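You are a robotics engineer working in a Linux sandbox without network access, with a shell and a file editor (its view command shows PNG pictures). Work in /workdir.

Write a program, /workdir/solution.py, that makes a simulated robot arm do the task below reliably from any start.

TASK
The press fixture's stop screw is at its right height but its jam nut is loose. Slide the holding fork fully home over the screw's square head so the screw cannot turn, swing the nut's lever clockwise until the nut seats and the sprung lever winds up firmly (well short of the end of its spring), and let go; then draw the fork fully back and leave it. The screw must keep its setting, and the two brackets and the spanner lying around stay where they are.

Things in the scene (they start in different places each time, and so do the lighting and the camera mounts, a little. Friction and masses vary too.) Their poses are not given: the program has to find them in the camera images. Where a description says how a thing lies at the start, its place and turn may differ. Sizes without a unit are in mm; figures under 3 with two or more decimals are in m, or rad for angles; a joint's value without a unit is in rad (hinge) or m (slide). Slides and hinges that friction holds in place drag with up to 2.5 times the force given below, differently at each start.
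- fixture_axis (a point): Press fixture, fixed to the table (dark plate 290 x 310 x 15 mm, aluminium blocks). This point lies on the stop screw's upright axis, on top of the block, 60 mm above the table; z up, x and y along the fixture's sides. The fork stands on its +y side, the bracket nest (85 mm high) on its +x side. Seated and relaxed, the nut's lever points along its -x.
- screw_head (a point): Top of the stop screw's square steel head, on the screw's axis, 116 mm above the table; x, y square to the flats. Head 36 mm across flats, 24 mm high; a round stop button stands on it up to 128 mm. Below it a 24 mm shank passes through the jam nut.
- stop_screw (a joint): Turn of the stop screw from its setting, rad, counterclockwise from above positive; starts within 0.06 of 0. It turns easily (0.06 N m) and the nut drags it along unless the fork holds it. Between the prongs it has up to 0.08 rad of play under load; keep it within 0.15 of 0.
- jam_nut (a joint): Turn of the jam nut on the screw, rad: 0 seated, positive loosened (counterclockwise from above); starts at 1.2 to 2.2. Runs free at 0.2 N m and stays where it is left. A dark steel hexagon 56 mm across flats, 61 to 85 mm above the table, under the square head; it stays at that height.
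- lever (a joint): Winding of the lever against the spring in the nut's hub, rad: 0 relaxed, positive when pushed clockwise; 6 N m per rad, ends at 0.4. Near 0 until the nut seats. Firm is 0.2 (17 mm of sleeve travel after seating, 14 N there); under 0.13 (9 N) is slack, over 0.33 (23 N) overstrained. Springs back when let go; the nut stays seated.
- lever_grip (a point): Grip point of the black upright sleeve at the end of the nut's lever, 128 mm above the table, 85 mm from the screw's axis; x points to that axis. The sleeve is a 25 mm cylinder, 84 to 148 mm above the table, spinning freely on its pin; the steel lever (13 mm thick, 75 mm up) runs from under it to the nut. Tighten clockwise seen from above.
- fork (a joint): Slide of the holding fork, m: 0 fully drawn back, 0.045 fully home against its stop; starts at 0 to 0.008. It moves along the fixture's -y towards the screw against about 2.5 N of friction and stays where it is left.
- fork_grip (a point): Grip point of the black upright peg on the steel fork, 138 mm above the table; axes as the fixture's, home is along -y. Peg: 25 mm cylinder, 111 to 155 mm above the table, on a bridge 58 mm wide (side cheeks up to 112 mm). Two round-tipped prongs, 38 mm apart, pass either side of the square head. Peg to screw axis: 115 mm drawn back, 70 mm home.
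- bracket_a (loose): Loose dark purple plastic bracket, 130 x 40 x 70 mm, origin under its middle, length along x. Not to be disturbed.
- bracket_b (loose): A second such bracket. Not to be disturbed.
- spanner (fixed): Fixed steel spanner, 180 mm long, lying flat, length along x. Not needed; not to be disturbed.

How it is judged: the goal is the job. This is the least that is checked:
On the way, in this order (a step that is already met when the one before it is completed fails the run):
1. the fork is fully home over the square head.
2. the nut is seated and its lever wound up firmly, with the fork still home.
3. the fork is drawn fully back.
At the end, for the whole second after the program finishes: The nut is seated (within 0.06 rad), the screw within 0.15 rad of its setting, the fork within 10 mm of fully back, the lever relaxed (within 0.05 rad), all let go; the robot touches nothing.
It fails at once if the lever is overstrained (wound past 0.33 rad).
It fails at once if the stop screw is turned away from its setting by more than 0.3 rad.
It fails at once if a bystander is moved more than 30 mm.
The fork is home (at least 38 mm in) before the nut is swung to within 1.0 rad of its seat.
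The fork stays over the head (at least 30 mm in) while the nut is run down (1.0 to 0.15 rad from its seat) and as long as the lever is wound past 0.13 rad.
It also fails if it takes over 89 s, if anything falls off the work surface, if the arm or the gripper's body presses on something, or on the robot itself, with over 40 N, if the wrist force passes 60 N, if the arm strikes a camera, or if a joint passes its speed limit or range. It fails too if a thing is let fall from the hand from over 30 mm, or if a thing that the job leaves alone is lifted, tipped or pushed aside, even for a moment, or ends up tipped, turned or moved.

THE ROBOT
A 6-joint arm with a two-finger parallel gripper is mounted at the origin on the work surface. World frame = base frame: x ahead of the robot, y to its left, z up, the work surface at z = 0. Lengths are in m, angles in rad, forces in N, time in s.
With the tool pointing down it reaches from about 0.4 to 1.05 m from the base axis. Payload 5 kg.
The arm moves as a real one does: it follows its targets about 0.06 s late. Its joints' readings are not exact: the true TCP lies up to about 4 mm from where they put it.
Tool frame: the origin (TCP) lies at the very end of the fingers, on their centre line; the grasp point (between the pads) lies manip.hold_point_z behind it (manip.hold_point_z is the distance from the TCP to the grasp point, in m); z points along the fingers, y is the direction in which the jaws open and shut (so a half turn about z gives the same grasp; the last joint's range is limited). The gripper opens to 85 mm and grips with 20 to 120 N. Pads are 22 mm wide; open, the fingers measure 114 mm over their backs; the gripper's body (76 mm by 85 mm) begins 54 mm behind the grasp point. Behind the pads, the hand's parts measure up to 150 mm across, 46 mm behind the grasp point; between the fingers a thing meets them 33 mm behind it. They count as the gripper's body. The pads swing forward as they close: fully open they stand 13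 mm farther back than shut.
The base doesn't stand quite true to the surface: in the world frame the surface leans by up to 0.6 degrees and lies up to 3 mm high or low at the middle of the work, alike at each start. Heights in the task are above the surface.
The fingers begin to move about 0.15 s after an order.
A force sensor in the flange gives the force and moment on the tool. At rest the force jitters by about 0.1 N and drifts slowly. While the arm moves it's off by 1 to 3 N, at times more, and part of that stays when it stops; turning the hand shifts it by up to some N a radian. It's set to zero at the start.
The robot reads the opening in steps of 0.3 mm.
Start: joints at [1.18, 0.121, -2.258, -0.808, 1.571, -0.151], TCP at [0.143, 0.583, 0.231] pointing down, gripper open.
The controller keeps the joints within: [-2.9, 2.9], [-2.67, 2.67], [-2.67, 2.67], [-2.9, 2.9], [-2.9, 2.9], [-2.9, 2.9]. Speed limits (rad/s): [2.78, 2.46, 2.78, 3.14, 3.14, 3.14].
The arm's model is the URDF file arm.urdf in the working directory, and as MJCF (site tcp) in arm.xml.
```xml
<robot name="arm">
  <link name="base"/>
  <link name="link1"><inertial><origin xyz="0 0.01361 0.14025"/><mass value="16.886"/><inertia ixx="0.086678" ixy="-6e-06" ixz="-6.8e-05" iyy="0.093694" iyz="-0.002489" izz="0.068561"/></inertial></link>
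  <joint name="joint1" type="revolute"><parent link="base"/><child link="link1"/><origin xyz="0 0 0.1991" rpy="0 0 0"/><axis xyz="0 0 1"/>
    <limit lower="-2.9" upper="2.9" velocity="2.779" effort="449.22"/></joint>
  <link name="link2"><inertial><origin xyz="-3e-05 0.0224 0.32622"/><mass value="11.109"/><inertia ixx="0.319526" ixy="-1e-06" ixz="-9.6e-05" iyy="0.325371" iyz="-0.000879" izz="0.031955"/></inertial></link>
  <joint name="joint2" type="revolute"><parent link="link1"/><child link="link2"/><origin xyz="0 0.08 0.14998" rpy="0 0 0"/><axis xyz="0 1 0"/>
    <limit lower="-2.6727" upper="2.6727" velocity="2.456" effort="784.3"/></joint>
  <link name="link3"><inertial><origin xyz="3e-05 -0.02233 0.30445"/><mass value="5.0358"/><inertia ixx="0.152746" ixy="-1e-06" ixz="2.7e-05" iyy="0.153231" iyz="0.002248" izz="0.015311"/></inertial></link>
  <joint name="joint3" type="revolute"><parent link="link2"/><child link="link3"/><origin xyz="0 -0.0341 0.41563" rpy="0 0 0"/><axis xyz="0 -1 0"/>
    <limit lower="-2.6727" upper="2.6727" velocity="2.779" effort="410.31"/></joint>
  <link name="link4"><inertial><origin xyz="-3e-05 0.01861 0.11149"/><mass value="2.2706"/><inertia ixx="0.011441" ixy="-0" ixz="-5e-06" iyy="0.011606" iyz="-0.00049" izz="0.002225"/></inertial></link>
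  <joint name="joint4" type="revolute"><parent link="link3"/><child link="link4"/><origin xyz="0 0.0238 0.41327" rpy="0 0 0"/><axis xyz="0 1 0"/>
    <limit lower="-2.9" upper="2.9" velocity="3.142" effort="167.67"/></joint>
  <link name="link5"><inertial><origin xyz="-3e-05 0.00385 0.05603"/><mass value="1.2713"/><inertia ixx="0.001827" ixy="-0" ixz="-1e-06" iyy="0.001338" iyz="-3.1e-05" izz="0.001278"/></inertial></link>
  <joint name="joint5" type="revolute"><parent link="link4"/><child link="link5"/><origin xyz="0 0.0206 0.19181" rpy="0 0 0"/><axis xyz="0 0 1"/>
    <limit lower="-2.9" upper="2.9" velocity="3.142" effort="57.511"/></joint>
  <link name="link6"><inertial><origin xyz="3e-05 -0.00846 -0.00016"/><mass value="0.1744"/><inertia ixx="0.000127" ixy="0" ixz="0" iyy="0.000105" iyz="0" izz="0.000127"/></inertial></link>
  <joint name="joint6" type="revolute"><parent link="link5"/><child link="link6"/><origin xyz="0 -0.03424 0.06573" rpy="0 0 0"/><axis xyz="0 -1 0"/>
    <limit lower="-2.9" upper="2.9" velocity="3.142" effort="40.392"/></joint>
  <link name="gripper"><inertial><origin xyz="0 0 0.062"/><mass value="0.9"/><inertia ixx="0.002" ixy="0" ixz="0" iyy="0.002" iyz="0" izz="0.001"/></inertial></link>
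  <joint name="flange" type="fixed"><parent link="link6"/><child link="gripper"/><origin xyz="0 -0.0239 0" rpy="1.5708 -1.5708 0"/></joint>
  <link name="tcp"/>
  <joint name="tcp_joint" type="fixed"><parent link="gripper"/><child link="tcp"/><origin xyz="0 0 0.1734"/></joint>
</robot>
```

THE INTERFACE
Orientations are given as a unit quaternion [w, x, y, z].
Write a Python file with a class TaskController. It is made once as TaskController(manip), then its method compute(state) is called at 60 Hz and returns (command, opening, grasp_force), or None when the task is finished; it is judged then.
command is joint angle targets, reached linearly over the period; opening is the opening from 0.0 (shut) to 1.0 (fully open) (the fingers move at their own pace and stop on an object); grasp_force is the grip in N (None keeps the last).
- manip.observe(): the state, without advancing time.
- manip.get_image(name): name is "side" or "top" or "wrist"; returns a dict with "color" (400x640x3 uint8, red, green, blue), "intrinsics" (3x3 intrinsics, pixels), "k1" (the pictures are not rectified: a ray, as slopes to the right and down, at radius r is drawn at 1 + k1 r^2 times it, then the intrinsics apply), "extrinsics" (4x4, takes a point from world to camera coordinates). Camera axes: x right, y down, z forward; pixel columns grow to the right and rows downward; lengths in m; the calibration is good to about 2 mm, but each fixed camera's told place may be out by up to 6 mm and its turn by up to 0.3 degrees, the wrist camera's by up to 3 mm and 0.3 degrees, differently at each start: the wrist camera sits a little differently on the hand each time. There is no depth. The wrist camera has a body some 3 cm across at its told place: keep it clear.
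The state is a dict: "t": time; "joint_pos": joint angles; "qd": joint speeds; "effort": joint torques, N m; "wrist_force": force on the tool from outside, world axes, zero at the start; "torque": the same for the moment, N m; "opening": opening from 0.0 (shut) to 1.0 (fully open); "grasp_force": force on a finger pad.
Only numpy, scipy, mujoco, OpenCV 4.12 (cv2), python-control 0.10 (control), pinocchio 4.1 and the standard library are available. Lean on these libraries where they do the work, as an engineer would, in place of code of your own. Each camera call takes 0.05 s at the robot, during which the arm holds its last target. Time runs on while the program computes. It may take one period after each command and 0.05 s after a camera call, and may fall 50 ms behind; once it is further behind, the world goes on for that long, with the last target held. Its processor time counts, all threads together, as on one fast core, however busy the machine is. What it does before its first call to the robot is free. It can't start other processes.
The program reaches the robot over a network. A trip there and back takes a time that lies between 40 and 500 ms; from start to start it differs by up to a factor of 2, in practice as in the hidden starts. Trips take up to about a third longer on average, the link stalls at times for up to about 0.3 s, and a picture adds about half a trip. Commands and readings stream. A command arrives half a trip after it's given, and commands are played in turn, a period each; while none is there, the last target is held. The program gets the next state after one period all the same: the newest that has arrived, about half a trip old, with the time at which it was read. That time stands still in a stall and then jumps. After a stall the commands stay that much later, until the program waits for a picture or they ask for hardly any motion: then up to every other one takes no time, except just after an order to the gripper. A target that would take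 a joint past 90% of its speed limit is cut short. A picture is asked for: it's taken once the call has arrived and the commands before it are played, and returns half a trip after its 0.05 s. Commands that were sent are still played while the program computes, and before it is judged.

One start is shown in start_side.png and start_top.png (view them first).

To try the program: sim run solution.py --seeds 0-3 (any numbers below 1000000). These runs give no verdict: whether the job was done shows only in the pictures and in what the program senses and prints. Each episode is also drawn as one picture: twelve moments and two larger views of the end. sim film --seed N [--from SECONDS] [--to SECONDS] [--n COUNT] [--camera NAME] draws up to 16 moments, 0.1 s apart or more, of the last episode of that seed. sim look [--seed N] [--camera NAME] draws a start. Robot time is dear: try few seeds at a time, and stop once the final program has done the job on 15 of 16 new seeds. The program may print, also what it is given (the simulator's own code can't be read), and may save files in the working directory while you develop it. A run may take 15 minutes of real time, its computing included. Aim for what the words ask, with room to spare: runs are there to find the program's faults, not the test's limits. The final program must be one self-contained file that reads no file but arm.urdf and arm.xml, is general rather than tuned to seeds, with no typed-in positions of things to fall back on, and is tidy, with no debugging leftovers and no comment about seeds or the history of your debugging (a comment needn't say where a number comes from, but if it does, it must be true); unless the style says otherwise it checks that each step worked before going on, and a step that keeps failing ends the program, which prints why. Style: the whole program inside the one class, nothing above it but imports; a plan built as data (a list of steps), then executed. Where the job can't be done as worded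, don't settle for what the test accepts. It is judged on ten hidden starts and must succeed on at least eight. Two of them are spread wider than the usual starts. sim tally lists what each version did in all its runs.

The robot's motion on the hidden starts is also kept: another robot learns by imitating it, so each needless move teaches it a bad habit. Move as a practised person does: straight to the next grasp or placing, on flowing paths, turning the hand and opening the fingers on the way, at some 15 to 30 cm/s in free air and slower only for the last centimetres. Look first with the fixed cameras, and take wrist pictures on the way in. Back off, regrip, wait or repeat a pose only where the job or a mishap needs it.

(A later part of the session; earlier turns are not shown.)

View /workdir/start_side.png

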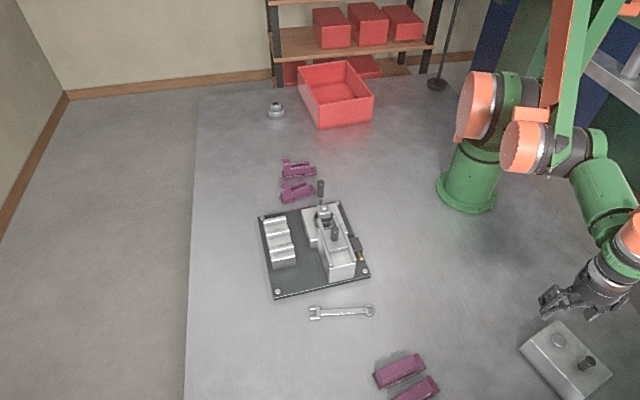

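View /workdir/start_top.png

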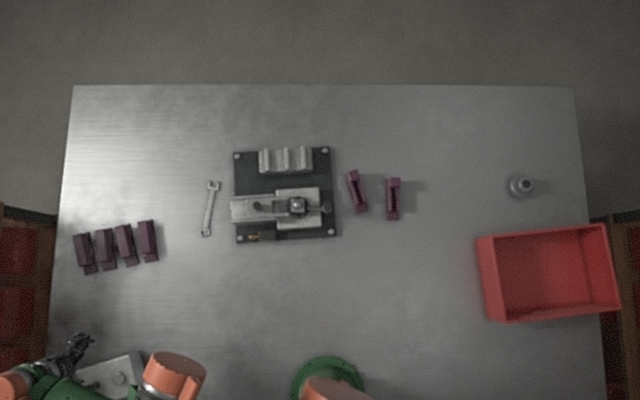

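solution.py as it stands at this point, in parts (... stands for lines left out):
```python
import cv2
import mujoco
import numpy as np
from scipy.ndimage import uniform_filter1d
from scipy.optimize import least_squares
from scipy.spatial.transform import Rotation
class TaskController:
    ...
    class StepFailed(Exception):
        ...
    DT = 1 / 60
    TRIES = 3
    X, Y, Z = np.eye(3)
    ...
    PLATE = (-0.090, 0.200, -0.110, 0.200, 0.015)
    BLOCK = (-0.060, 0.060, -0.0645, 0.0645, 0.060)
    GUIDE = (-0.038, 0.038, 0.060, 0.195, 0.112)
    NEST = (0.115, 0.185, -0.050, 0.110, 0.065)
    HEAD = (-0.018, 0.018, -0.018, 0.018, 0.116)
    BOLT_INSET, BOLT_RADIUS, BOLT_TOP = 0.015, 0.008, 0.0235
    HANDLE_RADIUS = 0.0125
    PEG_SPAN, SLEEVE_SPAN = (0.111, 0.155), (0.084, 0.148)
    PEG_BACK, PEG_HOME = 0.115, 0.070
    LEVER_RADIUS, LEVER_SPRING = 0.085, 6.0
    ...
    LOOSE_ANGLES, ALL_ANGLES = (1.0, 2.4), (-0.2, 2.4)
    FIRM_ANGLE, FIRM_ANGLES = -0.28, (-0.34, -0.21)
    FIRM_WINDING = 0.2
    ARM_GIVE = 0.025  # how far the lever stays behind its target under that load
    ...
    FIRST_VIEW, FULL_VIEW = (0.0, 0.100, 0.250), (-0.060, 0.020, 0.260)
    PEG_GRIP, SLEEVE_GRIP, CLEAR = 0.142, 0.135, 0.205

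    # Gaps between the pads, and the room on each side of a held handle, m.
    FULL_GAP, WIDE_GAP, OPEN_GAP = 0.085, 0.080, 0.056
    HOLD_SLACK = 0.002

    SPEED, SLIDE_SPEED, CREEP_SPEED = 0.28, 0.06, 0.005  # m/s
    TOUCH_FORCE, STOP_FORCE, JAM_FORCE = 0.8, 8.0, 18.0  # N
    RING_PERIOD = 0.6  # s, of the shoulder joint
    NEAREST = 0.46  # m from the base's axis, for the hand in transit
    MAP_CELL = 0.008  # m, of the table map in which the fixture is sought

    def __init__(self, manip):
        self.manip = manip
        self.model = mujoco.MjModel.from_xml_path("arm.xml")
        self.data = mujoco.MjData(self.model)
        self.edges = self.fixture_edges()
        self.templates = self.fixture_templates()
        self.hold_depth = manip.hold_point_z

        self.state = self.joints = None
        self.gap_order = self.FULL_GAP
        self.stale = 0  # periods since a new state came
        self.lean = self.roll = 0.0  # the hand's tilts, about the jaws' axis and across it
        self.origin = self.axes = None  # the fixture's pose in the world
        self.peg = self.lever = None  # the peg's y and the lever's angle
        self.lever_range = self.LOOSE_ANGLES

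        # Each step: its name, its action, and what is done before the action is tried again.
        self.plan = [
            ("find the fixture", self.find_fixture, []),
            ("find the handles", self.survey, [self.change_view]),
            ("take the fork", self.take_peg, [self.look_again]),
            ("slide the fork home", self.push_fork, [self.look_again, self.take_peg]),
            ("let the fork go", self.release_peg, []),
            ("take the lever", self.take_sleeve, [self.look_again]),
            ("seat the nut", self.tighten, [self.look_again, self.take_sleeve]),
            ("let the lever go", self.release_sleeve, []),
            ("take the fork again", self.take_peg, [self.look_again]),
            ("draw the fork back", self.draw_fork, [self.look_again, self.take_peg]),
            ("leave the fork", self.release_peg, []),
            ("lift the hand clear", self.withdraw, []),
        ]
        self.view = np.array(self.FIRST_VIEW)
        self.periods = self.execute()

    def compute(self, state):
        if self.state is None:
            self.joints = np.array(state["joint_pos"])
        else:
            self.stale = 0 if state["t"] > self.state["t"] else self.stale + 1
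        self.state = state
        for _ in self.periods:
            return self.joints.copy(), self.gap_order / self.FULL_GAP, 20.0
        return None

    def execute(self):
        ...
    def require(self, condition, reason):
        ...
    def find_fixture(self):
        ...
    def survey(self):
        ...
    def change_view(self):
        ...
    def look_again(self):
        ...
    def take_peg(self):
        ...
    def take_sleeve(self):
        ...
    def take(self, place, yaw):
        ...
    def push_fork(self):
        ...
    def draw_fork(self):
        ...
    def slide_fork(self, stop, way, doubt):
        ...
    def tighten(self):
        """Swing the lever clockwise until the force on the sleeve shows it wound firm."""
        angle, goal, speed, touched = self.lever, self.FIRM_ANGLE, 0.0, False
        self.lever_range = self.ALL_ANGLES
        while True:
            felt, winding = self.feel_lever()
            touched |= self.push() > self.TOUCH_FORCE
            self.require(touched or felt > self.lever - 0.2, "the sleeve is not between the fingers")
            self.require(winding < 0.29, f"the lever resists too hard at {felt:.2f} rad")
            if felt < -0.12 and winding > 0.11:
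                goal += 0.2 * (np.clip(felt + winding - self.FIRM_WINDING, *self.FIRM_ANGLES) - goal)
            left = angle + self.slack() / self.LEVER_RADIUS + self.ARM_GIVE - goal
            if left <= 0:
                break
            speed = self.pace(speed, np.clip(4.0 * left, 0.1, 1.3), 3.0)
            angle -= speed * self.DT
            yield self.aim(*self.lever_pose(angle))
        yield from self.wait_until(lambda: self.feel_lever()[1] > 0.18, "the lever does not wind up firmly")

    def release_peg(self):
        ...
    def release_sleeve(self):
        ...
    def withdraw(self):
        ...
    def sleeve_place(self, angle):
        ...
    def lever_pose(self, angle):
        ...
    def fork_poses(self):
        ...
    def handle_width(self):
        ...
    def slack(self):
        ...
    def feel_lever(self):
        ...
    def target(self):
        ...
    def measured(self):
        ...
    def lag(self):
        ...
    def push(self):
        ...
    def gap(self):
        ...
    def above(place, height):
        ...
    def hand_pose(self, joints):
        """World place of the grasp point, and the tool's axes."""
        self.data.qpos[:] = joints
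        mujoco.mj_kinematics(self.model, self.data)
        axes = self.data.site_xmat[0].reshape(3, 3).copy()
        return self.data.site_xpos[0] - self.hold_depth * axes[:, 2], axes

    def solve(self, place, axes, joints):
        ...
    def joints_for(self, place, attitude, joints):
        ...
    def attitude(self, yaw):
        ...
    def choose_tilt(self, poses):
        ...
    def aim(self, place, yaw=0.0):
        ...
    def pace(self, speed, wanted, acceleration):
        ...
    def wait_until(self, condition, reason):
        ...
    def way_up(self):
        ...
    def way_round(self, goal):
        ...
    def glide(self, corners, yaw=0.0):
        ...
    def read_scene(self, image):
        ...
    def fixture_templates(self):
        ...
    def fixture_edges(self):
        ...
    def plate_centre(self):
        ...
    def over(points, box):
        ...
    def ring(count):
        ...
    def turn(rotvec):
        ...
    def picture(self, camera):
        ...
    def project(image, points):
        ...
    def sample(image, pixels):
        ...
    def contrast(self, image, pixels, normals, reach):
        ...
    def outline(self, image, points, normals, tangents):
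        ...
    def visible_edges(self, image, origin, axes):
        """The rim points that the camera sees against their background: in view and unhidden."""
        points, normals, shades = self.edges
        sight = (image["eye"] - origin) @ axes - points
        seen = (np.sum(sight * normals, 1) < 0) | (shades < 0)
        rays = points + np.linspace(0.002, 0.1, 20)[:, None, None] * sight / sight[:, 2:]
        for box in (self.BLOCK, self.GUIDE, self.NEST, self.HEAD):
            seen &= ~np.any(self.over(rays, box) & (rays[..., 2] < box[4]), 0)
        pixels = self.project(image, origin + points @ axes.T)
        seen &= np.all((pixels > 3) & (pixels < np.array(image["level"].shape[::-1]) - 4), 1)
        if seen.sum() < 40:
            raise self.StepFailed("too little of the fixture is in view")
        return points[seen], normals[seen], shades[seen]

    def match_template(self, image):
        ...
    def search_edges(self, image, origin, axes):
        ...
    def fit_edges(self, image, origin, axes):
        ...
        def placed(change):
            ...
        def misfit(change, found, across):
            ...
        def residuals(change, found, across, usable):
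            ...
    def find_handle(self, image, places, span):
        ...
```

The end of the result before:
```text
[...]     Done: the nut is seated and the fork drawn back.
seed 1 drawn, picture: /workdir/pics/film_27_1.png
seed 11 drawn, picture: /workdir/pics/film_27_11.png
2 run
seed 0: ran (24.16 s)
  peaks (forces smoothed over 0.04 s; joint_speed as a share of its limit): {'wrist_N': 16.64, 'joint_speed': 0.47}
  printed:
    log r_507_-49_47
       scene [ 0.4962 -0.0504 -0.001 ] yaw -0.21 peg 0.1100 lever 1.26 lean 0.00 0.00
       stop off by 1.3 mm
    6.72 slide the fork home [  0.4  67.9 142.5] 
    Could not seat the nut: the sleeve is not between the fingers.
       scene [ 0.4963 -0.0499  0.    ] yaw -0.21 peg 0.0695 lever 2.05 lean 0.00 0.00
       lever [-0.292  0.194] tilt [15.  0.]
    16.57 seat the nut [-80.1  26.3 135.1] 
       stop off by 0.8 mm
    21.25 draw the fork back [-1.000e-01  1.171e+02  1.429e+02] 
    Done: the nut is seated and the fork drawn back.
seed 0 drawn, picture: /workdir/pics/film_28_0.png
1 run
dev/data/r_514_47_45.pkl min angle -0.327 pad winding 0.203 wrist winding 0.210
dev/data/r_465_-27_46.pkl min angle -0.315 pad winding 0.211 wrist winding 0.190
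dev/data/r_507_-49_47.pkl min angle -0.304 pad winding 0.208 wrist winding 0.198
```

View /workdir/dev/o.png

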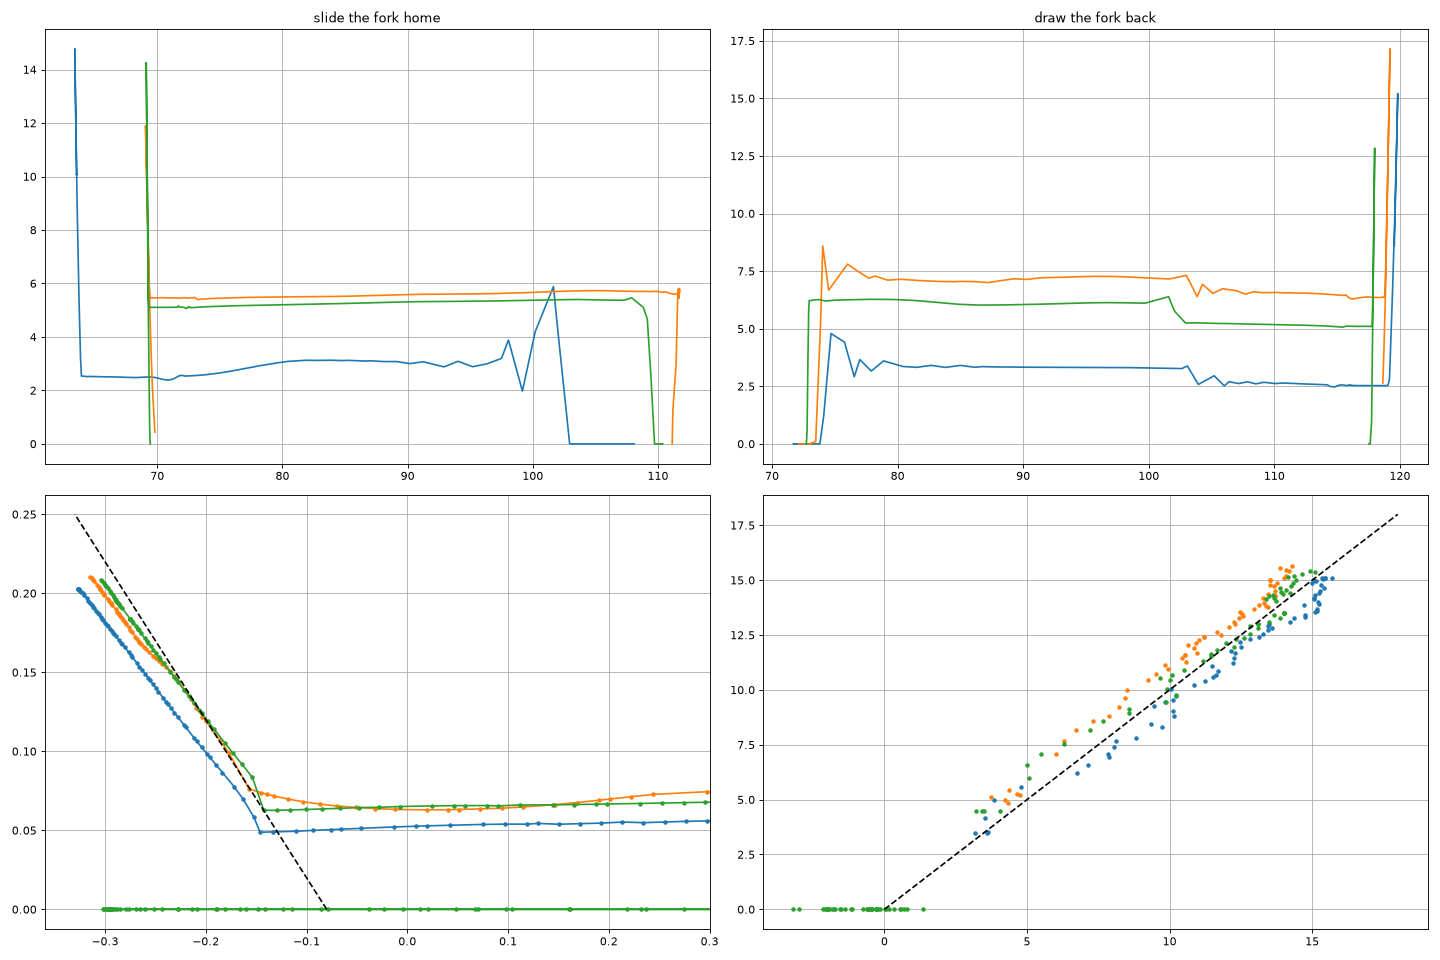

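```bash
cd /workdir; python3 - <<'E'
s=open('solution.py').read()
def R(a,b):
    global s
    assert a in s,a
    s=s.replace(a,b)
R('0.8, 8.0, 18.0','0.8, 9.5, 18.0')
R('        self.hold_depth = manip.hold_point_z\n','');R('self.hold_depth','self.manip.hold_point_z')
R('self.FULL_GAP, 20.0','self.FULL_GAP, self.GRIP_FORCE');R('    RING_PERIOD =','    GRIP_FORCE = 20.0  # N\n    RING_PERIOD =')
R('''does not wind up firmly")
''','''does not wind up firmly")
        print("Lever at {:.2f} rad, wound {:.2f} rad.".format(*self.feel_lever()))
''')
R('''        if seen.sum() < 40:
            raise self.StepFailed("too little of the fixture is in view")''','''        self.require(seen.sum() >= 40, "too little of the fixture is in view")''')
open('solution.py','w').write(s)
E
sed -n 1,260p solution.py; sim run solution.py --seeds 100-103
```

```text
import cv2
import mujoco
import numpy as np
from scipy.ndimage import uniform_filter1d
from scipy.optimize import least_squares
from scipy.spatial.transform import Rotation


class TaskController:
    """Locks the jam nut of a press fixture's stop screw while a fork holds the screw.

    Places are in the fixture's frame, whose origin is on the screw's axis at table height.
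    The fork and the lever are rigidly guided and the arm is stiff, so the fingers hold each
    handle loosely: one pad pushes it, and the guide is left to steer it.
    Every step is a generator that yields once per control period.
    """

    class StepFailed(Exception):
        """A step's check did not pass."""

    DT = 1 / 60
    TRIES = 3
    X, Y, Z = np.eye(3)

    # The fixture's shape, m. Boxes are (x min, x max, y min, y max, top).
    PLATE = (-0.090, 0.200, -0.110, 0.200, 0.015)
    BLOCK = (-0.060, 0.060, -0.0645, 0.0645, 0.060)
    GUIDE = (-0.038, 0.038, 0.060, 0.195, 0.112)
    NEST = (0.115, 0.185, -0.050, 0.110, 0.065)
    HEAD = (-0.018, 0.018, -0.018, 0.018, 0.116)
    BOLT_INSET, BOLT_RADIUS, BOLT_TOP = 0.015, 0.008, 0.0235
    HANDLE_RADIUS = 0.0125
    PEG_SPAN, SLEEVE_SPAN = (0.111, 0.155), (0.084, 0.148)
    PEG_BACK, PEG_HOME = 0.115, 0.070
    LEVER_RADIUS, LEVER_SPRING = 0.085, 6.0

    # The lever's angle from the fixture's -x, rad. Wound firm, it includes the screw's play.
    LOOSE_ANGLES, ALL_ANGLES = (1.0, 2.4), (-0.2, 2.4)
    FIRM_ANGLE, FIRM_ANGLES = -0.28, (-0.34, -0.21)
    FIRM_WINDING = 0.2
    ARM_GIVE = 0.025  # how far the lever stays behind its target under that load

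    # Places and heights of the grasp point, m.
    FIRST_VIEW, FULL_VIEW = (0.0, 0.100, 0.250), (-0.060, 0.020, 0.260)
    PEG_GRIP, SLEEVE_GRIP, CLEAR = 0.142, 0.135, 0.205

    # Gaps between the pads, and the room on each side of a held handle, m.
    FULL_GAP, WIDE_GAP, OPEN_GAP = 0.085, 0.080, 0.056
    HOLD_SLACK = 0.002

    SPEED, SLIDE_SPEED, CREEP_SPEED = 0.28, 0.06, 0.005  # m/s
    TOUCH_FORCE, STOP_FORCE, JAM_FORCE = 0.8, 9.5, 18.0  # N
    GRIP_FORCE = 20.0  # N
    RING_PERIOD = 0.6  # s, of the shoulder joint
    NEAREST = 0.46  # m from the base's axis, for the hand in transit
    MAP_CELL = 0.008  # m, of the table map in which the fixture is sought

    def __init__(self, manip):
        self.manip = manip
        self.model = mujoco.MjModel.from_xml_path("arm.xml")
        self.data = mujoco.MjData(self.model)
        self.edges = self.fixture_edges()
        self.templates = self.fixture_templates()

        self.state = self.joints = None
        self.gap_order = self.FULL_GAP
        self.stale = 0  # periods since a new state came
        self.lean = self.roll = 0.0  # the hand's tilts, about the jaws' axis and across it
        self.origin = self.axes = None  # the fixture's pose in the world
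        self.peg = self.lever = None  # the peg's y and the lever's angle
        self.lever_range = self.LOOSE_ANGLES

        # Each step: its name, its action, and what is done before the action is tried again.
        self.plan = [
            ("find the fixture", self.find_fixture, []),
            ("find the handles", self.survey, [self.change_view]),
            ("take the fork", self.take_peg, [self.look_again]),
            ("slide the fork home", self.push_fork, [self.look_again, self.take_peg]),
            ("let the fork go", self.release_peg, []),
            ("take the lever", self.take_sleeve, [self.look_again]),
            ("seat the nut", self.tighten, [self.look_again, self.take_sleeve]),
            ("let the lever go", self.release_sleeve, []),
            ("take the fork again", self.take_peg, [self.look_again]),
            ("draw the fork back", self.draw_fork, [self.look_again, self.take_peg]),
            ("leave the fork", self.release_peg, []),
            ("lift the hand clear", self.withdraw, []),
        ]
        self.view = np.array(self.FIRST_VIEW)
        self.periods = self.execute()

    def compute(self, state):
        if self.state is None:
            self.joints = np.array(state["joint_pos"])
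        else:
            self.stale = 0 if state["t"] > self.state["t"] else self.stale + 1
        self.state = state
        for _ in self.periods:
            return self.joints.copy(), self.gap_order / self.FULL_GAP, self.GRIP_FORCE
        return None

    def execute(self):
        for name, action, remedies in self.plan:
            for attempt in range(self.TRIES):
                try:
                    for move in (remedies if attempt else []) + [action]:
                        yield from move()
                    break
                except self.StepFailed as reason:
                    print(f"Could not {name}: {reason}.")
            else:
                print(f"Stopping: '{name}' failed {self.TRIES} times.")
                return
        print("Done: the nut is seated and the fork drawn back.")

    def require(self, condition, reason):
        if not condition:
            raise self.StepFailed(reason)

    # ----------------------------------------------------------------- steps

    def find_fixture(self):
        image = self.picture("top")
        origin, axes, score = self.match_template(image)
        self.require(score > 0.3, "nothing on the table looks like it")
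        self.origin, self.axes = self.search_edges(image, origin, axes)
        yield

    def survey(self):
        """Move to the viewing place and measure the fixture and both handles from the wrist."""
        self.choose_tilt([(self.view, 0.0)] + self.fork_poses())
        yield from self.glide(self.way_up() + self.way_round(self.view) + [self.view])
        yield from self.wait_until(lambda: self.lag() < 0.006, "the arm does not arrive")
        self.read_scene(self.picture("wrist"))

    def change_view(self):
        self.view = np.array(self.FULL_VIEW)
        yield

    def look_again(self):
        yield from self.release_sleeve()
        yield from self.change_view()
        yield from self.survey()

    def take_peg(self):
        self.choose_tilt(self.fork_poses())
        off_stops = np.clip(self.peg, self.PEG_HOME + 0.002, self.PEG_BACK - 0.004)
        yield from self.take(np.array([0.0, off_stops, self.PEG_GRIP]), 0.0)

    def take_sleeve(self):
        self.require(self.peg < self.PEG_HOME + 0.005, "the fork is no longer home")
        self.choose_tilt([self.lever_pose(angle) for angle in np.linspace(self.lever, self.FIRM_ANGLE, 6)])
        yield from self.take(*self.lever_pose(self.lever))

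    def take(self, place, yaw):
        """Come down astride a handle and close the fingers loosely round it."""
        way_down = [self.above(place, self.CLEAR), place + 0.012 * self.Z, place]
        for _ in self.glide(self.way_up() + way_down, yaw):
            if self.state["wrist_force"][2] > self.JAM_FORCE:
                self.joints = np.array(self.state["joint_pos"])
                raise self.StepFailed("the fingers landed on something")
            if np.linalg.norm(self.target() - place) < 0.006:
                self.gap_order = self.handle_width() + 2 * self.HOLD_SLACK
            yield
        yield from self.wait_until(lambda: self.slack() < self.HOLD_SLACK + 0.004 and self.lag() < 0.008,
                                   "the fingers do not close round the handle")

    def push_fork(self):
        yield from self.slide_fork(self.PEG_HOME, -1, doubt=0.004)

    def draw_fork(self):
        yield from self.slide_fork(self.PEG_BACK, 1, doubt=0.001)

    def slide_fork(self, stop, way, doubt):
        """Slide the fork until its stop is felt, creeping over the stretch where the stop may be."""
        place, speed, touched = self.target(), 0.0, False
        while True:
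            touched |= self.push() > self.TOUCH_FORCE
            self.require(touched or way * (self.measured()[1] - self.peg) < 0.010,
                         "the peg is not between the fingers")
            left = way * (stop - place[1]) + self.HOLD_SLACK
            if self.push() > (self.STOP_FORCE if left < 0.008 else self.JAM_FORCE):
                break
            self.require(left > -0.009, "no stop is felt")
            braking = np.sqrt(2 * 0.1 * max(left - doubt, 0.0))
            # The more the arm trails its target, the harder it would meet the stop.
            lead = way * (place[1] - self.measured()[1])
            creep = self.CREEP_SPEED * np.interp(lead, [0.0012, 0.0025], [1.0, 0.3])
            speed = self.pace(speed, np.clip(braking, creep, self.SLIDE_SPEED), 0.2)
            place[1] += way * speed * self.DT
            yield self.aim(place)
        felt = self.measured()[1] - way * self.slack()
        place[1] = self.measured()[1] - way * 0.0005
        yield self.aim(place)
        self.require(abs(felt - stop) < 0.006, f"it stops {1e3 * abs(felt - stop):.0f} mm from where it should")
        # Touch tells the fixture's y better than the camera does.
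        self.origin = self.origin + (felt - stop) * self.axes[:, 1]
        self.peg = stop

    def tighten(self):
        """Swing the lever clockwise until the force on the sleeve shows it wound firm."""
        angle, goal, speed, touched = self.lever, self.FIRM_ANGLE, 0.0, False
        self.lever_range = self.ALL_ANGLES
        while True:
            felt, winding = self.feel_lever()
            touched |= self.push() > self.TOUCH_FORCE
            self.require(touched or felt > self.lever - 0.2, "the sleeve is not between the fingers")
            self.require(winding < 0.29, f"the lever resists too hard at {felt:.2f} rad")
            if felt < -0.12 and winding > 0.11:
                goal += 0.2 * (np.clip(felt + winding - self.FIRM_WINDING, *self.FIRM_ANGLES) - goal)
            left = angle + self.slack() / self.LEVER_RADIUS + self.ARM_GIVE - goal
            if left <= 0:
                break
            speed = self.pace(speed, np.clip(4.0 * left, 0.1, 1.3), 3.0)
            angle -= speed * self.DT
            yield self.aim(*self.lever_pose(angle))
        yield from self.wait_until(lambda: self.feel_lever()[1] > 0.18, "the lever does not wind up firmly")
        print("Lever at {:.2f} rad, wound {:.2f} rad.".format(*self.feel_lever()))

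    def release_peg(self):
        self.gap_order = self.OPEN_GAP
        yield from self.wait_until(lambda: self.slack() > self.HOLD_SLACK + 0.002, "the fingers do not open")

    def release_sleeve(self):
        """Open wide: the lever unwinds against the retreating pad."""
        self.gap_order = self.WIDE_GAP
        yield from self.wait_until(lambda: self.gap() > self.WIDE_GAP - 0.018, "the fingers do not open")

    def withdraw(self):
        yield from self.glide([self.above(self.target(), self.CLEAR)])
        yield from self.wait_until(lambda: self.lag() < 0.008, "the arm does not arrive")

    # -------------------------------------------------- geometry and sensing

    def sleeve_place(self, angle):
        """The sleeve's axis with the lever the given angle counterclockwise from the fixture's -x."""
        return -self.LEVER_RADIUS * np.stack([np.cos(angle), np.sin(angle), 0 * angle], -1)

    def lever_pose(self, angle):
        """The hand's place and yaw on the sleeve: turned just enough for a pad to push it along."""
        loose = max(angle, 0.0)
        return self.above(self.sleeve_place(angle), self.SLEEVE_GRIP), loose**2 / (loose + 1.0)

    def fork_poses(self):
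        return [(np.array([0.0, y, self.PEG_GRIP]), 0.0) for y in (self.PEG_BACK, self.PEG_HOME)]

    def handle_width(self):
        """The room an upright handle takes between the pads, which overlap its top 32 mm."""
        return 2 * self.HANDLE_RADIUS + 0.032 * np.tan(abs(self.roll))

    def slack(self):
        """How far a pushed handle trails the middle of the jaws."""
        return (self.gap() - self.handle_width()) / 2

    def feel_lever(self):
        """The lever's angle, and its winding as told by the force on the sleeve."""
        x, y, _ = self.measured()
        angle = np.arctan2(-y, -x) + self.slack() / self.LEVER_RADIUS
        slant = angle - self.lever_pose(angle)[1]
        return angle, self.push() * np.cos(slant) * self.LEVER_RADIUS / self.LEVER_SPRING

seed 100: ran (19.57 s)
  peaks (forces smoothed over 0.04 s; joint_speed as a share of its limit): {'wrist_N': 22.92, 'joint_speed': 0.47}
  printed:
    Lever at -0.29 rad, wound 0.20 rad.
    Done: the nut is seated and the fork drawn back.
seed 101: ran (18.85 s)
  peaks (forces smoothed over 0.04 s; joint_speed as a share of its limit): {'wrist_N': 20.17, 'joint_speed': 0.31}
  printed:
    Lever at -0.27 rad, wound 0.18 rad.
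    Done: the nut is seated and the fork drawn back.
seed 102: ran (19.98 s)
  peaks (forces smoothed over 0.04 s; joint_speed as a share of its limit): {'wrist_N': 19.94, 'joint_speed': 0.39}
  printed:
    Lever at -0.27 rad, wound 0.18 rad.
    Done: the nut is seated and the fork drawn back.
seed 103: ran (19.17 s)
  peaks (forces smoothed over 0.04 s; joint_speed as a share of its limit): {'wrist_N': 19.72, 'joint_speed': 0.42}
  printed:
    Lever at -0.28 rad, wound 0.19 rad.
    Done: the nut is seated and the fork drawn back.
seed 100 drawn, picture: /workdir/pics/film_32_100.png
seed 101 drawn, picture: /workdir/pics/film_32_101.png
seed 102 drawn, picture: /workdir/pics/film_32_102.png
seed 103 drawn, picture: /workdir/pics/film_32_103.png
4 run
```

```bash
cd /workdir; for r in 104-107 108-111 112-115; do sim run solution.py --seeds $r | grep -v drawn | sed 's/(forces.*limit)//'; done; python3 - <<'E'
import cv2,glob,numpy as np
F=[cv2.imread(glob.glob(f'pics/film_*_{s}.png')[0]) for s in range(100,116)]
V=[cv2.resize((255*(f[675:1075,:600]/255.)**.7).astype('u1'),(480,320),interpolation=cv2.INTER_AREA) for f in F]
cv2.imwrite('dev/o.png',np.vstack([np.hstack(V[i:i+4]) for i in range(0,16,4)]))
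E
sim tally | tail -8; sim film --seed 105 --from 4 --to 18 --n 16 --camera wrist | cut -d' ' -f2 | xargs -I{} cp {} dev/o2.png
```

View /workdir/dev/o.png

View /workdir/dev/o2.png

```text
seed 104: ran (18.62 s)
  peaks : {'wrist_N': 23.58, 'joint_speed': 0.37}
  printed:
    Lever at -0.29 rad, wound 0.20 rad.
seed 105: ran (18.77 s)
  peaks : {'wrist_N': 15.44, 'joint_speed': 0.35}
  printed:
    Lever at -0.28 rad, wound 0.19 rad.
seed 106: ran (19.77 s)
  peaks : {'wrist_N': 16.39, 'joint_speed': 0.45}
  printed:
    Lever at -0.27 rad, wound 0.18 rad.
seed 107: ran (19.11 s)
  peaks : {'wrist_N': 15.29, 'joint_speed': 0.34}
  printed:
    Lever at -0.28 rad, wound 0.19 rad.
4 run
seed 108: ran (20.18 s)
  peaks : {'wrist_N': 15.58, 'joint_speed': 0.32}
  printed:
    Lever at -0.27 rad, wound 0.19 rad.
seed 109: ran (18.68 s)
  peaks : {'wrist_N': 16.81, 'joint_speed': 0.37}
  printed:
    Lever at -0.27 rad, wound 0.19 rad.
seed 110: ran (19.01 s)
  peaks : {'wrist_N': 17.0, 'joint_speed': 0.33}
  printed:
    Lever at -0.28 rad, wound 0.19 rad.
seed 111: ran (19.22 s)
  peaks : {'wrist_N': 15.29, 'joint_speed': 0.39}
  printed:
    Lever at -0.27 rad, wound 0.18 rad.
4 run
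seed 112: ran (18.92 s)
  peaks : {'wrist_N': 21.24, 'joint_speed': 0.31}
  printed:
    Lever at -0.29 rad, wound 0.19 rad.
seed 113: ran (19.62 s)
  peaks : {'wrist_N': 21.72, 'joint_speed': 0.32}
  printed:
    Lever at -0.28 rad, wound 0.19 rad.
seed 114: ran (20.78 s)
  peaks : {'wrist_N': 16.2, 'joint_speed': 0.37}
  printed:
    Lever at -0.28 rad, wound 0.19 rad.
seed 115: ran (18.67 s)
  peaks : {'wrist_N': 15.7, 'joint_speed': 0.31}
  printed:
    Lever at -0.28 rad, wound 0.20 rad.
4 run
version 5, dev/logged.py: 1 runs, on seeds 1; peak wrist force 61 N, highest fall 0 mm, largest shift of a thing to be left alone 0 mm
version 6, dev/logged.py: 2 runs, on seeds 0-1; peak wrist force 0 N, highest fall 0 mm, largest shift of a thing to be left alone 0 mm
version 7, dev/logged.py: 2 runs, on seeds 0-1; peak wrist force 20 N, highest fall 0 mm, largest shift of a thing to be left alone 0 mm
version 8, dev/lookonly.py: 10 runs, on seeds 10-19; peak wrist force 3 N, highest fall 0 mm, largest shift of a thing to be left alone 0 mm
version 9, dev/logged.py: 3 runs, on seeds 2,11,18; peak wrist force 29 N, highest fall 0 mm, largest shift of a thing to be left alone 0 mm
version 10, dev/t1.py: 2 runs, on seeds 1,11; peak wrist force 18 N, highest fall 0 mm, largest shift of a thing to be left alone 0 mm
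version 11, dev/t2.py: 1 runs, on seeds 0; peak wrist force 17 N, highest fall 0 mm, largest shift of a thing to be left alone 0 mm
version 12, solution.py as it stands: 16 runs, on seeds 100-115; peak wrist force 24 N, highest fall 0 mm, largest shift of a thing to be left alone 0 mm
```

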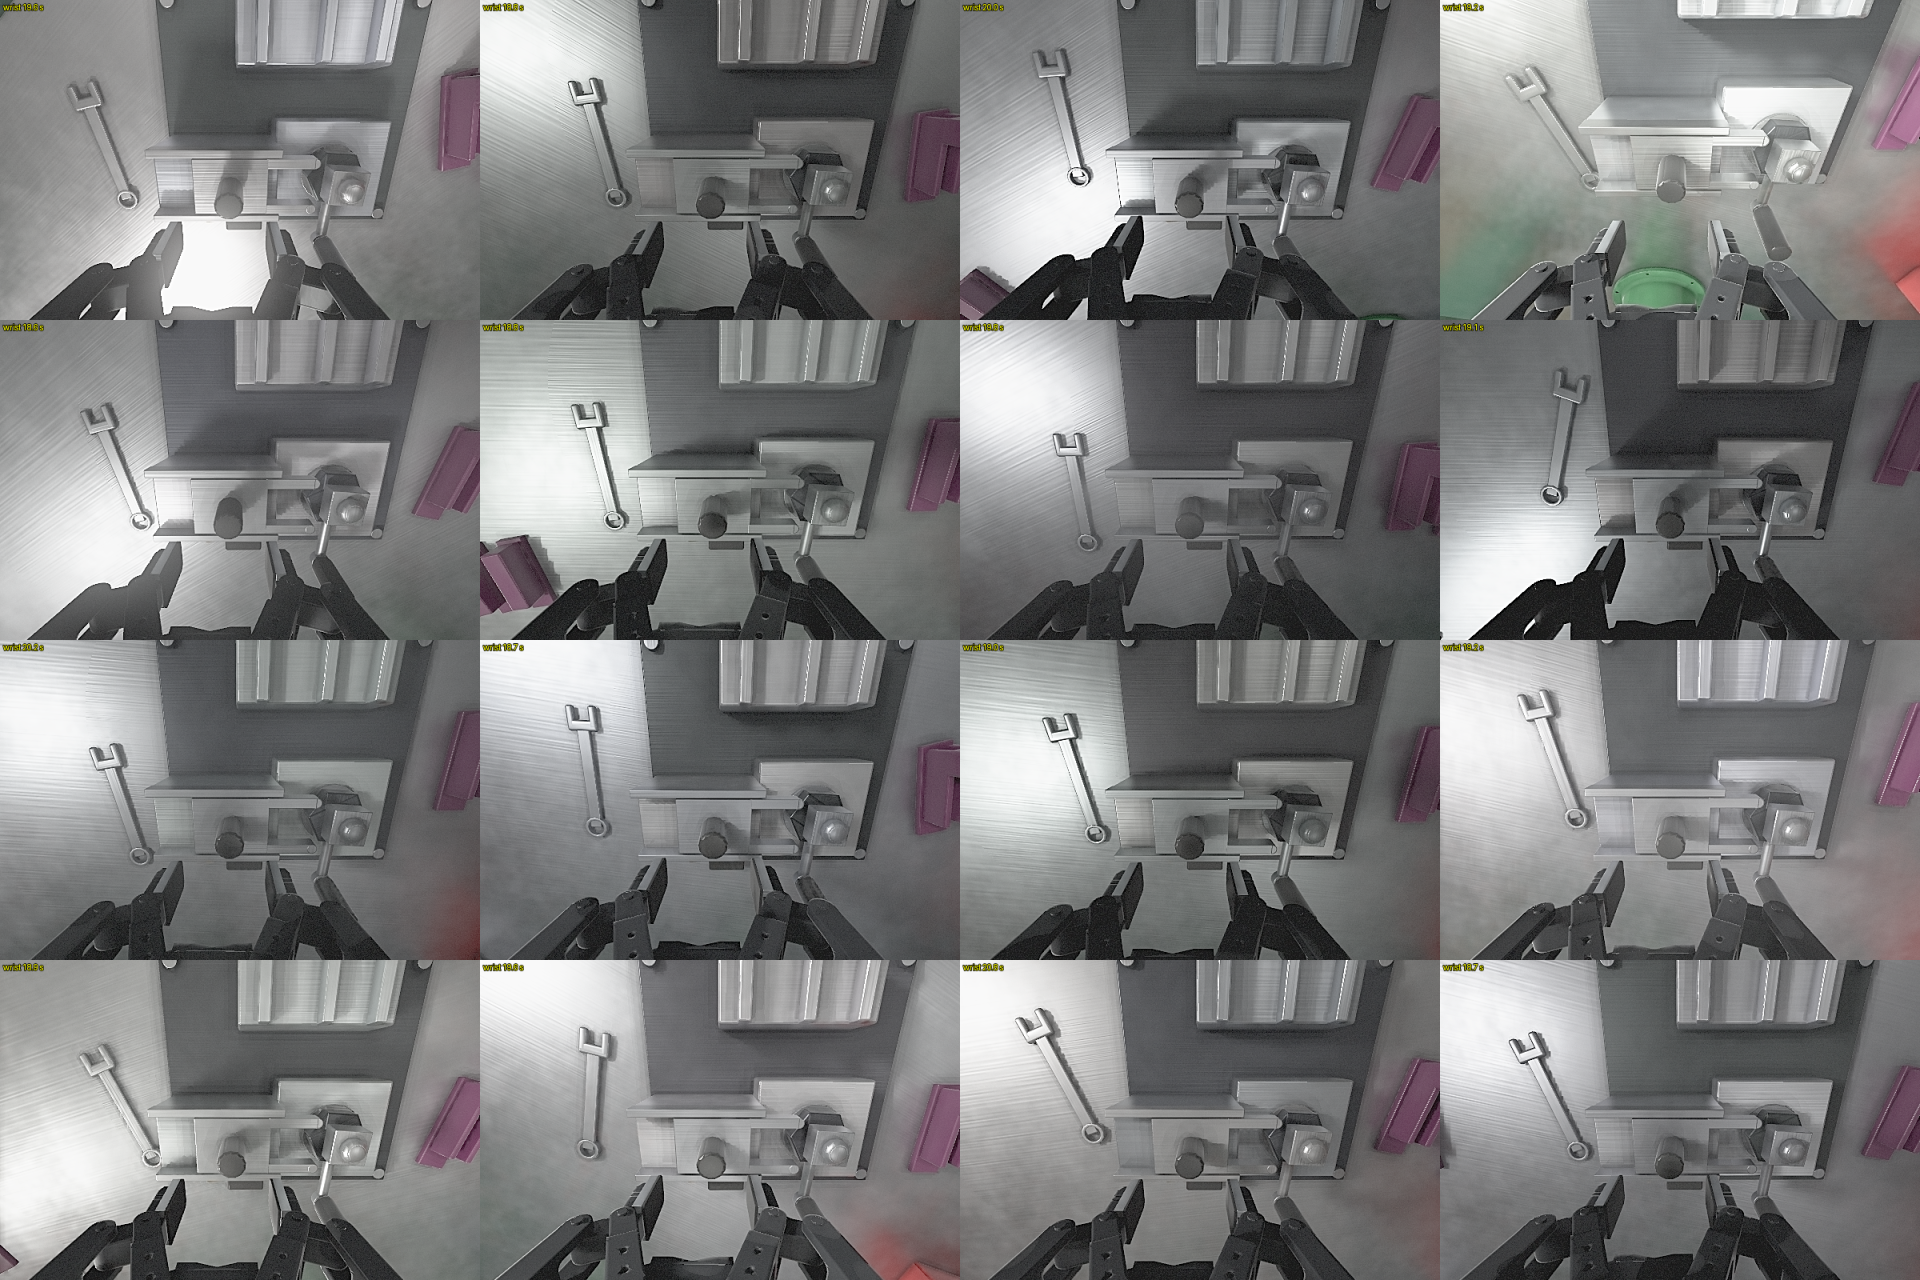

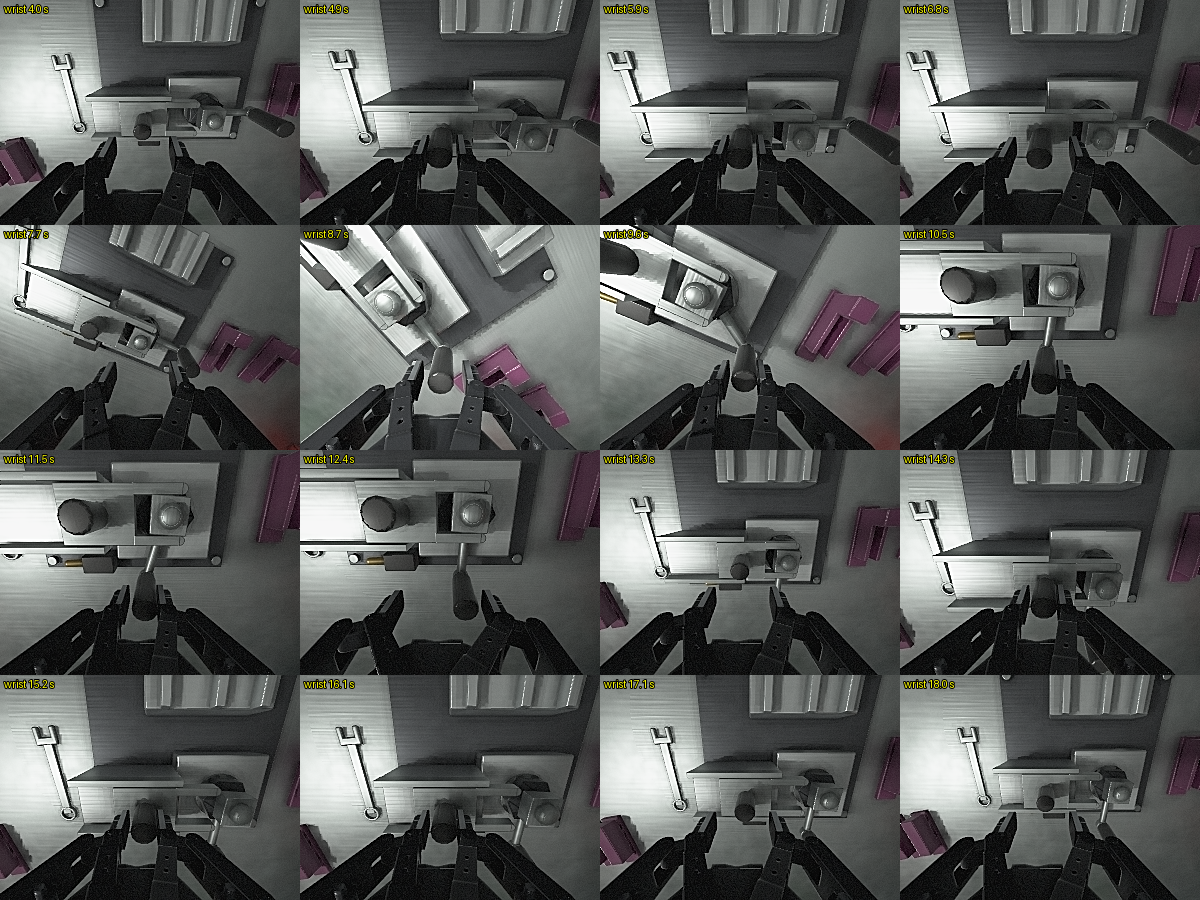

